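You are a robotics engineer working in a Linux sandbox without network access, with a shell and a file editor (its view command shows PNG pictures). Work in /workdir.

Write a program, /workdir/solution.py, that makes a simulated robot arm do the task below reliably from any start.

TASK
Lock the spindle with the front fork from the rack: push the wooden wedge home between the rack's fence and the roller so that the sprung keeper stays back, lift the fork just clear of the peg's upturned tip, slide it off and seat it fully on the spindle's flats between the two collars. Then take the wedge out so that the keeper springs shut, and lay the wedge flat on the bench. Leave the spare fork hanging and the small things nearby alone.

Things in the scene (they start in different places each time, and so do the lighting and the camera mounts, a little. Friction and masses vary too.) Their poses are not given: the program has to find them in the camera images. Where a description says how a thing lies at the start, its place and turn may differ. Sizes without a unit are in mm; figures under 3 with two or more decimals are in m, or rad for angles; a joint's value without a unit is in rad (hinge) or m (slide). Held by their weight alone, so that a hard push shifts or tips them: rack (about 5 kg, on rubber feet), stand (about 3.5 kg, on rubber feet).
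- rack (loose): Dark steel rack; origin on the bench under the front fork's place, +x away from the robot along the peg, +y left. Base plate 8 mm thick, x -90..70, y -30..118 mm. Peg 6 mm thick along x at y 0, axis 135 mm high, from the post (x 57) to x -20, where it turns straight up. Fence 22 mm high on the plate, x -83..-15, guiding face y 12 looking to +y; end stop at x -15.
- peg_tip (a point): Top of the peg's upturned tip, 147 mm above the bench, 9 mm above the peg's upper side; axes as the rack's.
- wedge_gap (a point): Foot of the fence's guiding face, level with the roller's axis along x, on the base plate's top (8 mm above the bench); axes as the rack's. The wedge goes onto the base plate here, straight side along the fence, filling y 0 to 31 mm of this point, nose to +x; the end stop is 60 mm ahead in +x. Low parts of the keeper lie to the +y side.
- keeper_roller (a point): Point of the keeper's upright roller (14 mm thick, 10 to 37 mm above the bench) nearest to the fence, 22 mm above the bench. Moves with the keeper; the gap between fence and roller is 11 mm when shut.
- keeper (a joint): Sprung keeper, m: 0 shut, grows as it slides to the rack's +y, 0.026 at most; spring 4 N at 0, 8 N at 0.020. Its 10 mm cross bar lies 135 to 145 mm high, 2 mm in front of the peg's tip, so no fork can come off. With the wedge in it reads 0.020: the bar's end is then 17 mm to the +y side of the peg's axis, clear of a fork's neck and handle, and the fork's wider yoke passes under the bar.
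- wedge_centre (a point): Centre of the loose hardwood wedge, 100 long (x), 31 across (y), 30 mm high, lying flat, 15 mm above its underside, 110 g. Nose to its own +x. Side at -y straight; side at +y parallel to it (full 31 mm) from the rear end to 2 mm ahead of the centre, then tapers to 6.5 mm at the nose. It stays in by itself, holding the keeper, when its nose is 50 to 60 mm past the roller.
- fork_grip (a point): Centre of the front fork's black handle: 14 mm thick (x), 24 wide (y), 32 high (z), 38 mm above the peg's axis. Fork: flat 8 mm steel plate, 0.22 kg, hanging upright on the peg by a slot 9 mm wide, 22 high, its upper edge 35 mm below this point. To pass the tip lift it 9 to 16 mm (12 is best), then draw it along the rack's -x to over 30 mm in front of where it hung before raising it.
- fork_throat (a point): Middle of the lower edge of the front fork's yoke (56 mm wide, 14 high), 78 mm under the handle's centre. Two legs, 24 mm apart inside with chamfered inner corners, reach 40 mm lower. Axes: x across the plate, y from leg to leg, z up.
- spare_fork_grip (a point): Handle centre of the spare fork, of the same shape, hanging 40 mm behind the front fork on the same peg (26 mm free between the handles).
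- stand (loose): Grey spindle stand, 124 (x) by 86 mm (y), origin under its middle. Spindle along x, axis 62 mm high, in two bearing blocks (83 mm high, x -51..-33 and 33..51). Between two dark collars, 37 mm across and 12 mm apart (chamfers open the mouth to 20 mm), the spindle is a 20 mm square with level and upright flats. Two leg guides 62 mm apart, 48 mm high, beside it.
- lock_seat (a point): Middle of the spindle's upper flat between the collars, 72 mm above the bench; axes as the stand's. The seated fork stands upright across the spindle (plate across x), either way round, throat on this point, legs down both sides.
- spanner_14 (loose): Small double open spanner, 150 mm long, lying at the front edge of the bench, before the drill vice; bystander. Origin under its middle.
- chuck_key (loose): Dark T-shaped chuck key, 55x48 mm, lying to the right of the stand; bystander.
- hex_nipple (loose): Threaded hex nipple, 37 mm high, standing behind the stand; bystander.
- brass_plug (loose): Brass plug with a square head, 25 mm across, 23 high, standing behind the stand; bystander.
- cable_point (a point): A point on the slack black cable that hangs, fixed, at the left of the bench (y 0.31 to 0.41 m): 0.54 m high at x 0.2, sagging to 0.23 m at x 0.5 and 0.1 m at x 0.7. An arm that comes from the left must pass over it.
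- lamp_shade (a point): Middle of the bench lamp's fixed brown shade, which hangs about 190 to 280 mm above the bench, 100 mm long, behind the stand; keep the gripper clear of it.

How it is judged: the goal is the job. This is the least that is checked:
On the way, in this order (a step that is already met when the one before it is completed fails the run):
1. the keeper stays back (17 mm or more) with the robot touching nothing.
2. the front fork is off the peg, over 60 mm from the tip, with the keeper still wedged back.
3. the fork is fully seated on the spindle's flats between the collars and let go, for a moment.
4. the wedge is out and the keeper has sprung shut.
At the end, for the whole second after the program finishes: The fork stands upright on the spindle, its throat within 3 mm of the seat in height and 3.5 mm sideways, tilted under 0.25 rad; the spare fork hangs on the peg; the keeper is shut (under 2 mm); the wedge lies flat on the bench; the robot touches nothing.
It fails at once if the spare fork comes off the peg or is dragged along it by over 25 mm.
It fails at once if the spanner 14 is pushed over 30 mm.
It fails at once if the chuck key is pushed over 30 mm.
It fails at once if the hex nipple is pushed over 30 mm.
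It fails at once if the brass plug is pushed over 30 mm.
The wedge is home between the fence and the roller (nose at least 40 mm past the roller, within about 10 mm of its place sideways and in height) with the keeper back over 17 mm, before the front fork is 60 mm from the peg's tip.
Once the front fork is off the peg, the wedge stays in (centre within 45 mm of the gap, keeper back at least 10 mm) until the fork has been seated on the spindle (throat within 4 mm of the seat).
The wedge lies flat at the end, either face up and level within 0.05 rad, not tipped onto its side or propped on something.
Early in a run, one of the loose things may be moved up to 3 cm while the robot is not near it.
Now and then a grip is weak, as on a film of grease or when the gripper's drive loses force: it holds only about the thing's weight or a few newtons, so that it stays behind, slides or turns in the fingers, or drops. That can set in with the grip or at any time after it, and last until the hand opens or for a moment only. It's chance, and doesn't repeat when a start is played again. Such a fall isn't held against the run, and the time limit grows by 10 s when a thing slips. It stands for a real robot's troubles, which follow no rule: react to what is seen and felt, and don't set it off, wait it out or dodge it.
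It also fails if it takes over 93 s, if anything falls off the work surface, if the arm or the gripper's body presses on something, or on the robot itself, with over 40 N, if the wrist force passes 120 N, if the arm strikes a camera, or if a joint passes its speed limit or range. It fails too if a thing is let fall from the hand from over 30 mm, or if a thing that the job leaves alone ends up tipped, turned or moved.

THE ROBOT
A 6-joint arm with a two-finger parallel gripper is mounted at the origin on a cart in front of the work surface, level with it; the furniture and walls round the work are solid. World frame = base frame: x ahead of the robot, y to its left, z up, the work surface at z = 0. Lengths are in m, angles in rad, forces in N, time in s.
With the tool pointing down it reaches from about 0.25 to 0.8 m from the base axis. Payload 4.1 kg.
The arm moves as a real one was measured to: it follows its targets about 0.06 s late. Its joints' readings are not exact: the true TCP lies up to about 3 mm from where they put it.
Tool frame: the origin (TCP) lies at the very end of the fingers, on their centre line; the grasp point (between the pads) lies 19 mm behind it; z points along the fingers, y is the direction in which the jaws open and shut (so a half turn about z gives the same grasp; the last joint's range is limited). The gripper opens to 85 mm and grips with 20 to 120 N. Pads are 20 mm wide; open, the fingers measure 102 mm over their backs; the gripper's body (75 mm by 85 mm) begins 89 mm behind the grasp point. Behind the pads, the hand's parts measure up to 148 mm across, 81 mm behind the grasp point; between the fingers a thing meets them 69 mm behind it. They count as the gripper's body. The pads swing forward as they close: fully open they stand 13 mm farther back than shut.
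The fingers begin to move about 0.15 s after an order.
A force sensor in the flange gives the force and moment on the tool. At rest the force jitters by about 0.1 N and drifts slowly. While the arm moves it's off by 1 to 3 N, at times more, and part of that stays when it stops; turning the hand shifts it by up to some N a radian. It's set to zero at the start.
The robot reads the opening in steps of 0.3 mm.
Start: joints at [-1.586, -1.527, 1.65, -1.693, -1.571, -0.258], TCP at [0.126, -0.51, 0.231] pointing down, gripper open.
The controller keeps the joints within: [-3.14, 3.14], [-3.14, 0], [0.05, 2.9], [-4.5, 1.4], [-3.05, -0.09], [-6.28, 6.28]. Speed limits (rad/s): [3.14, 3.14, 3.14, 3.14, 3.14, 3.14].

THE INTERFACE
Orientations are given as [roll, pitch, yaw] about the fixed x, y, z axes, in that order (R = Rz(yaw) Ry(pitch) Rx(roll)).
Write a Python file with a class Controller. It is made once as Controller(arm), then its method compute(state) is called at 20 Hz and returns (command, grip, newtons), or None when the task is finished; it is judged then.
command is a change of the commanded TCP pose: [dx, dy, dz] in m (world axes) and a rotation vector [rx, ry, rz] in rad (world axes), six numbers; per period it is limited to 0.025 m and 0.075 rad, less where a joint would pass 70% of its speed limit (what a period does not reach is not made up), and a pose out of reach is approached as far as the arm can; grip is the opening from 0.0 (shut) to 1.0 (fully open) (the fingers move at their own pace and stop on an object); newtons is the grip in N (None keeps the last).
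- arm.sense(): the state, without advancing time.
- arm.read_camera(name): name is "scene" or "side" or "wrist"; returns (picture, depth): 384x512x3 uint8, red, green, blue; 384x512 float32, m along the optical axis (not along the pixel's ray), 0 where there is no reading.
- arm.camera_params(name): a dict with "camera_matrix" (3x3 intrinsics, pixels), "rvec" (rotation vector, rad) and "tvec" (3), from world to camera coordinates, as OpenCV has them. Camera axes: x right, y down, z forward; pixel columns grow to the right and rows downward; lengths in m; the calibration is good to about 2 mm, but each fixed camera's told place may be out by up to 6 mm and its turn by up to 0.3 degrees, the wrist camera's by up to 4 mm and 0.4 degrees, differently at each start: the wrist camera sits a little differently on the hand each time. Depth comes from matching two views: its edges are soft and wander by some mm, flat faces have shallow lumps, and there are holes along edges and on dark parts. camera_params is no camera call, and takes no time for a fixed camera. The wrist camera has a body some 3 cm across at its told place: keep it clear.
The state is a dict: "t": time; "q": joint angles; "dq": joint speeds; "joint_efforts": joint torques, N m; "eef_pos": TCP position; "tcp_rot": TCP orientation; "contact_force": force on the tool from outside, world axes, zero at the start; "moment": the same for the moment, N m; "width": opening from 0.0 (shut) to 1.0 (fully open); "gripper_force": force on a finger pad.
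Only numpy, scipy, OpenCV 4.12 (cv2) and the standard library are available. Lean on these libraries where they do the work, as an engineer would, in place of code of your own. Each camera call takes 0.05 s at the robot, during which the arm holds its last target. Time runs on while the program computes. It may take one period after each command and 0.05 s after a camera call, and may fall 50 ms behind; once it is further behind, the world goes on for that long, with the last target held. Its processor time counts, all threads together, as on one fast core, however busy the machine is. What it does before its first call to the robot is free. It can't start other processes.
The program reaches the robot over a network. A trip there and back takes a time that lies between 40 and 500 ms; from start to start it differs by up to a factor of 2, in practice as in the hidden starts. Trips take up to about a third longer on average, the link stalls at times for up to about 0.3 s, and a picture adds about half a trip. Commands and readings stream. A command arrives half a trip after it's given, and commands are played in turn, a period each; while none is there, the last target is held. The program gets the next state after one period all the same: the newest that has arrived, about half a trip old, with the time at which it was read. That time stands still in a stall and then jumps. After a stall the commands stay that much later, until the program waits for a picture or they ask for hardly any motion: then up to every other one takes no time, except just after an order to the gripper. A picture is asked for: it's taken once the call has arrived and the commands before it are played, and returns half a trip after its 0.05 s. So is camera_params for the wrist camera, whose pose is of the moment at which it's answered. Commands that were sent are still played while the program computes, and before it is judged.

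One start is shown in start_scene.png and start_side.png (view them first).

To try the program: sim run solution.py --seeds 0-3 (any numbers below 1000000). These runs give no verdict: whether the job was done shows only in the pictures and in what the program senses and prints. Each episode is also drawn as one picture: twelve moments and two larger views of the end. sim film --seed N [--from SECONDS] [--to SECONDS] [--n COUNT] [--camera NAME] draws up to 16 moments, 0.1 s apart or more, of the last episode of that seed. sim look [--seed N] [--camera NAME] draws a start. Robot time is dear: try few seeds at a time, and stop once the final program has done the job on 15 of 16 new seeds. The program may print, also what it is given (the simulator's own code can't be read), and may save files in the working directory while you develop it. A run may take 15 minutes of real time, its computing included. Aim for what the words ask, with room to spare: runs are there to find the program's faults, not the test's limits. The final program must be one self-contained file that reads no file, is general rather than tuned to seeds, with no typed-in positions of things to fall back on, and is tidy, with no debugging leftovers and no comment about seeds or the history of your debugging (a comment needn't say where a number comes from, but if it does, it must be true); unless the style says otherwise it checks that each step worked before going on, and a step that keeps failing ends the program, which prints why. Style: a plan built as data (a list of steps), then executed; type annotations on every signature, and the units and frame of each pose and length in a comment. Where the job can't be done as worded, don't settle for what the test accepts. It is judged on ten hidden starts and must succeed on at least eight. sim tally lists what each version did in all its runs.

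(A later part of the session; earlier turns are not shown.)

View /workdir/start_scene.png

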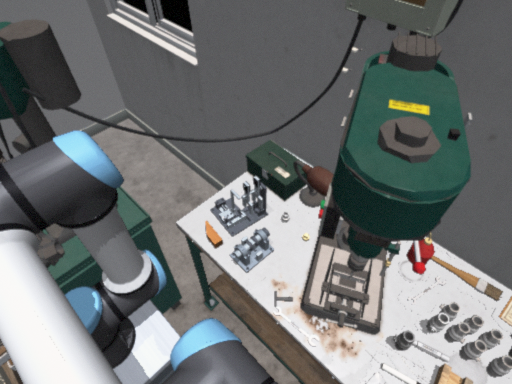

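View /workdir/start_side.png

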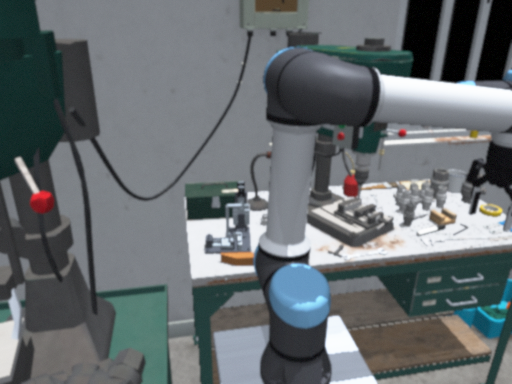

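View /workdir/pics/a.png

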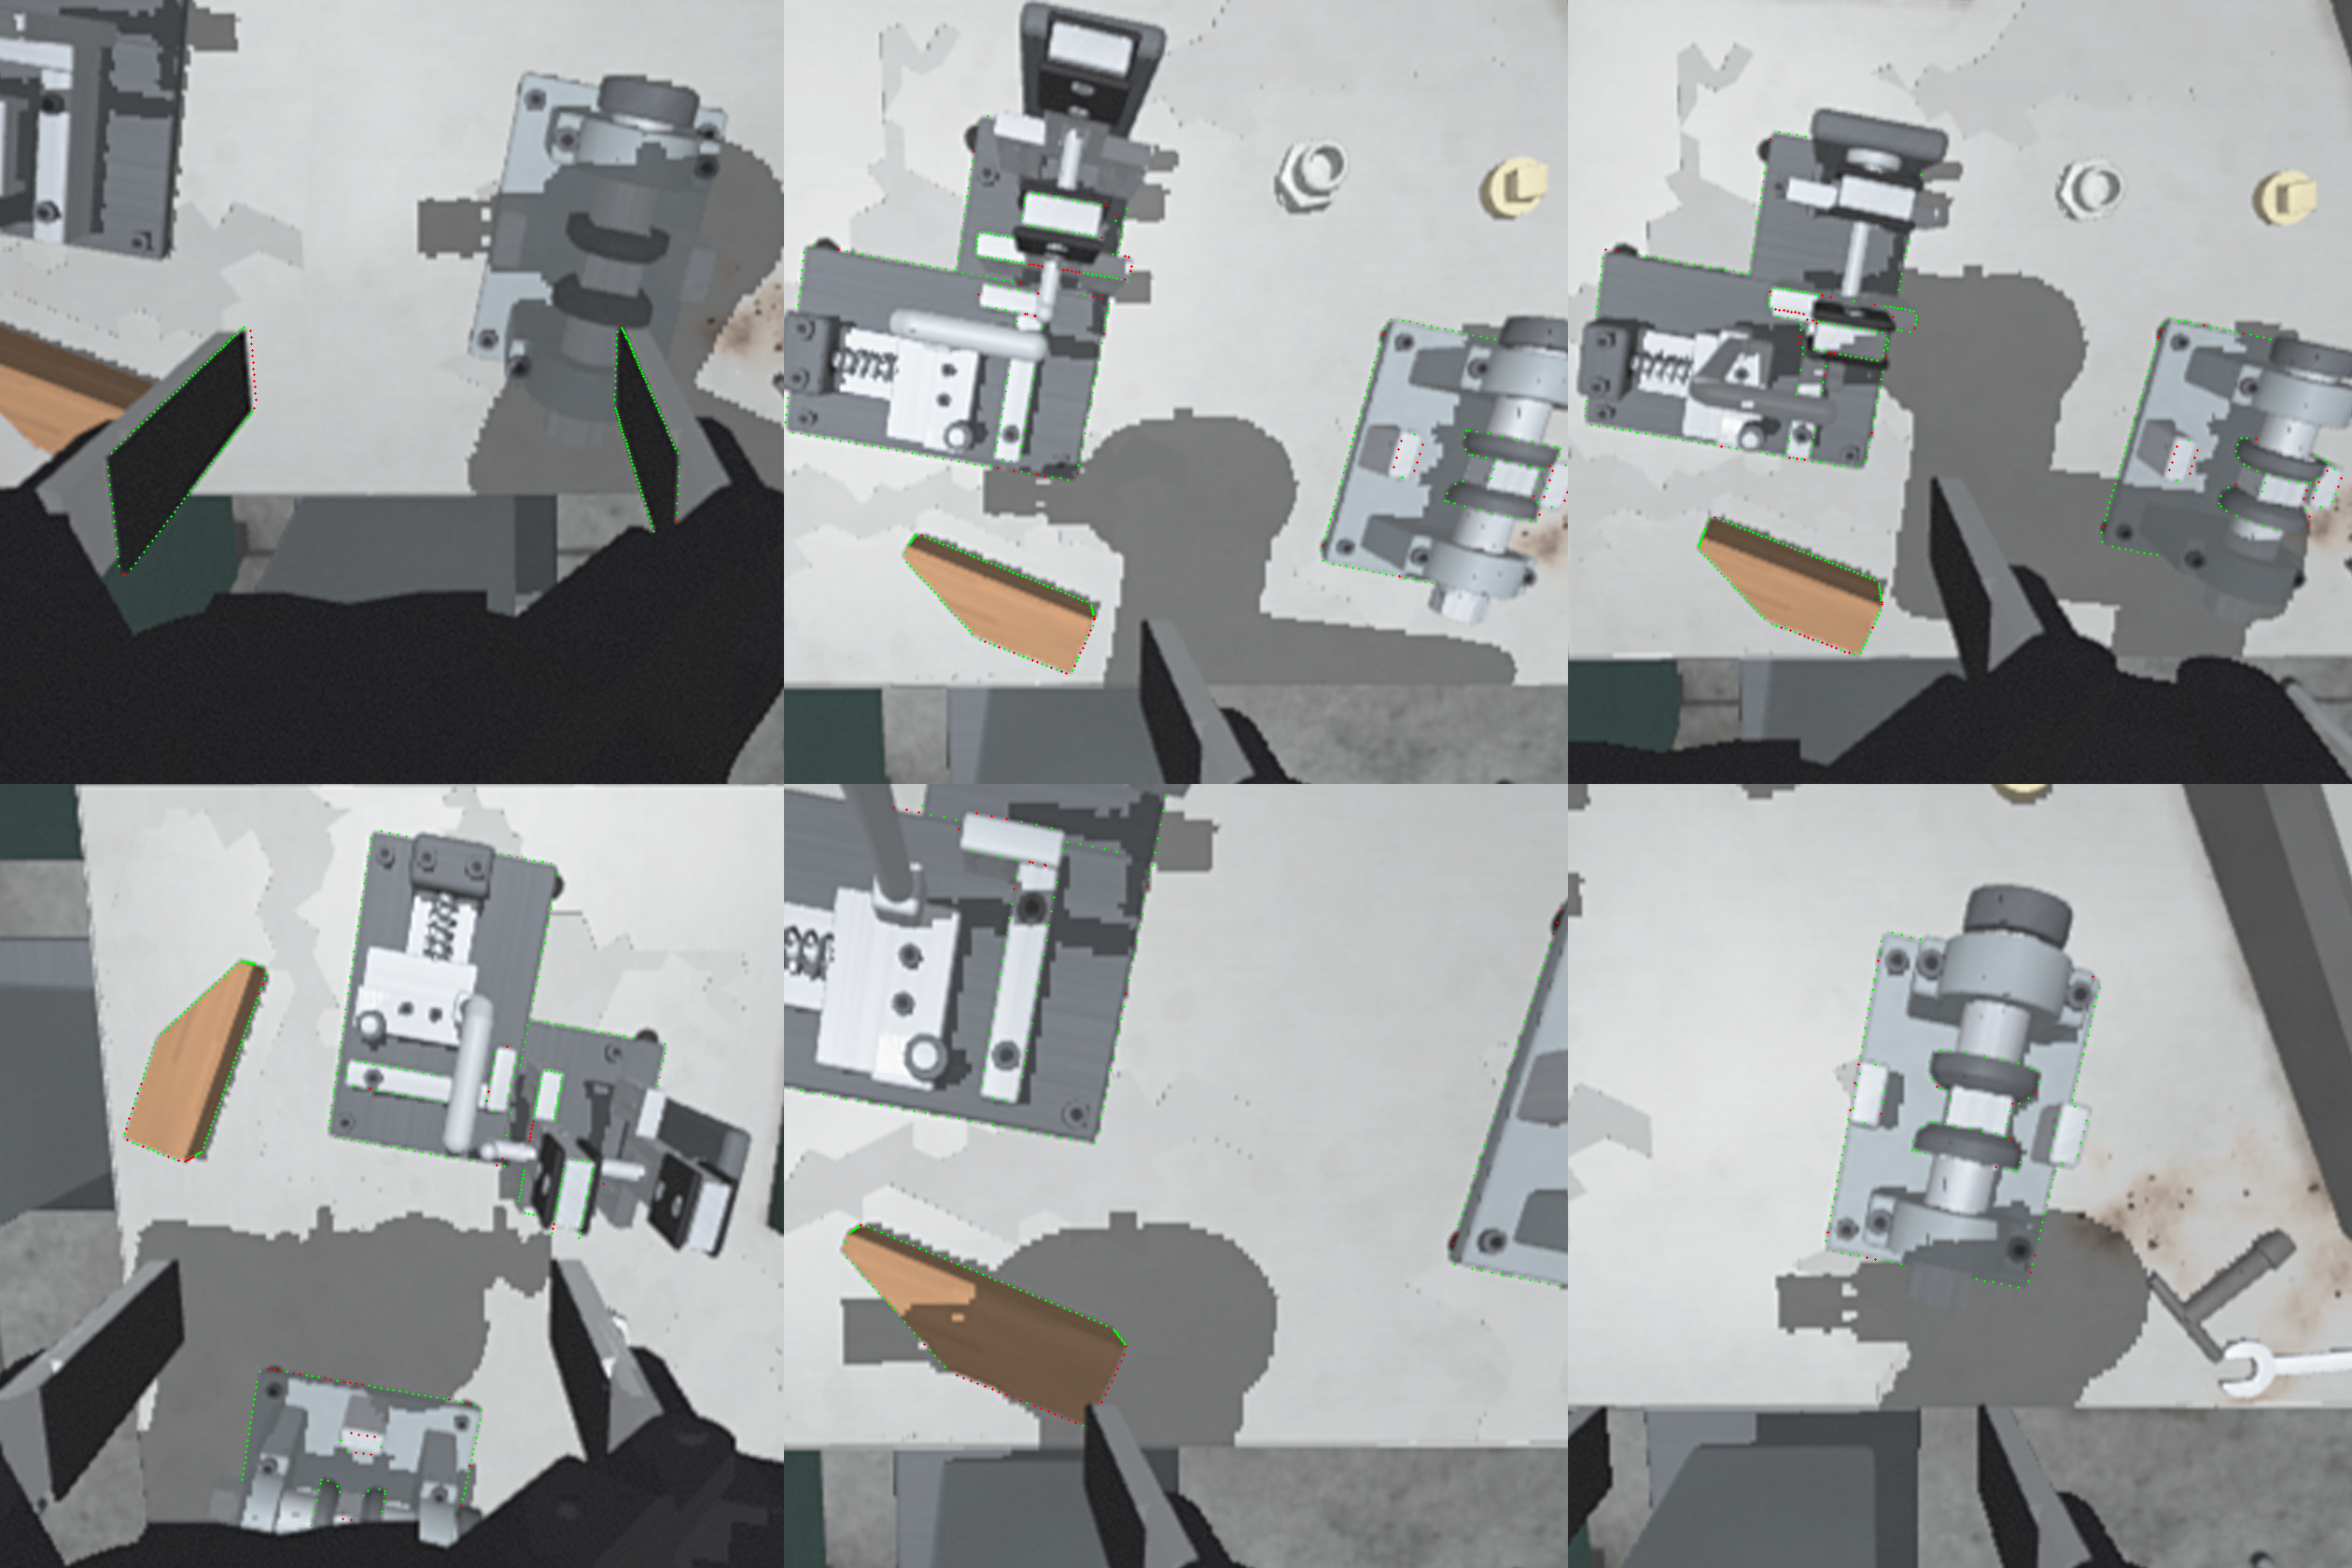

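```bash
cd /workdir; cat > t2.py <<'E'
exec(open('t1.py').read().split("P={}")[0])
R0=poses_from([.5828,.0451,.0008,0,0,-.173]);S0=poses_from([.4995,-.1533,.001,0,0,2.948])
obs=[]
for i,(im,d,p,st) in enumerate(o['shots'][:11]):
    T=toolpose(st);pic=Picture(im,d*1.0075,K,T@M)
    for n,m,g in (('r',RACK,R0),('s',STAND,S0),('p',PADS,T)):
        if n=='s' and i==0: continue
        f=refine(m,g,(1,1,1,0,0,.01),pic,(3,2),n!='p');obs.append((n,T)+match_edges(m,f.pose,pic,2)[:3])
def res(v,free):
    x=np.zeros(24);x[free]=v
    out=[]
    for n,T,pts,nn,tg in obs:
        cam=T@poses_from(x[:6]*1e-3)@M
        if n=='p':
            pts=pts.copy();pts[:,0]*=1+x[18]/10;pts[:,1]+=np.sign(pts[:,1])*x[19]*1e-3;u=(pts[:,2]+.078)/.065;pts[:,2]+=(u*x[20]+(1-u)*x[21])*1e-3;W=T
        else:
            y=x[6:10] if n=='r' else x[10:14];W=(R0 if n=='r' else S0)@poses_from(np.r_[y[:3],0,0,y[3]]*1e-3)
        q=apply(inverse(cam)@W,pts);uv=q[:,:2]/q[:,2:];uv=uv*(1+x[15]*1e-2*(uv**2).sum(1,keepdims=True))
        out.append((((uv*(K[0,0]+x[14])+K[:2,2]+x[16:18])-tg)*nn).sum(1))
    return np.concatenate(out+[v*0.02])
for free in (list(range(14)),list(range(14))+[18,20,21],list(range(16))+[18,20,21],list(range(18))+[18,20,21]):
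    r=least_squares(res,np.zeros(len(free)),args=(free,),loss='cauchy',f_scale=.3);print(r.cost,np.median(abs(r.fun)));print(r.x[:6],r.x[14:])
E
OMP_NUM_THREADS=1 python3 t2.py
```

```text
[-0.003  0.007  0.004]
pads [-1.819  2.053  0.044 -0.    -0.     0.002] 0.927536231884058 0.013826370239257812
pads [-1.879  2.091 -0.039 -0.     0.     0.004] 0.9230769230769231 0.012538671493530273
pads [-1.836  2.088 -0.037 -0.     0.     0.005] 0.9009433962264151 0.012449979782104492
pads [-1.847  2.094 -0.047  0.     0.     0.005] 0.9130434782608695 0.011227846145629883
pads [-1.861  2.093 -0.026  0.    -0.     0.005] 0.9230769230769231 0.011478900909423828
[-2.167 -1.794 -0.448  0.003  0.007 -0.   ]
167.03094788692061 0.1971879879793818
[-0.037  0.076 -0.074  0.006  0.472  3.263] []
134.41685637832734 0.16806764338152708
[-0.054  0.13   1.676 -0.545  0.517  3.866] [-0.027 -1.257  1.865]
132.56763040514548 0.167400573823292
[-0.183  0.138  2.955 -0.503 -0.077  3.708] [-0.59  -0.54  -0.031 -0.463  2.68 ]
132.49177462860365 0.1680976903764901
[-0.171  0.28   2.991 -1.195 -0.046  3.574] [-0.553 -0.561  0.209 -0.012 -0.032 -0.395  2.744]
```

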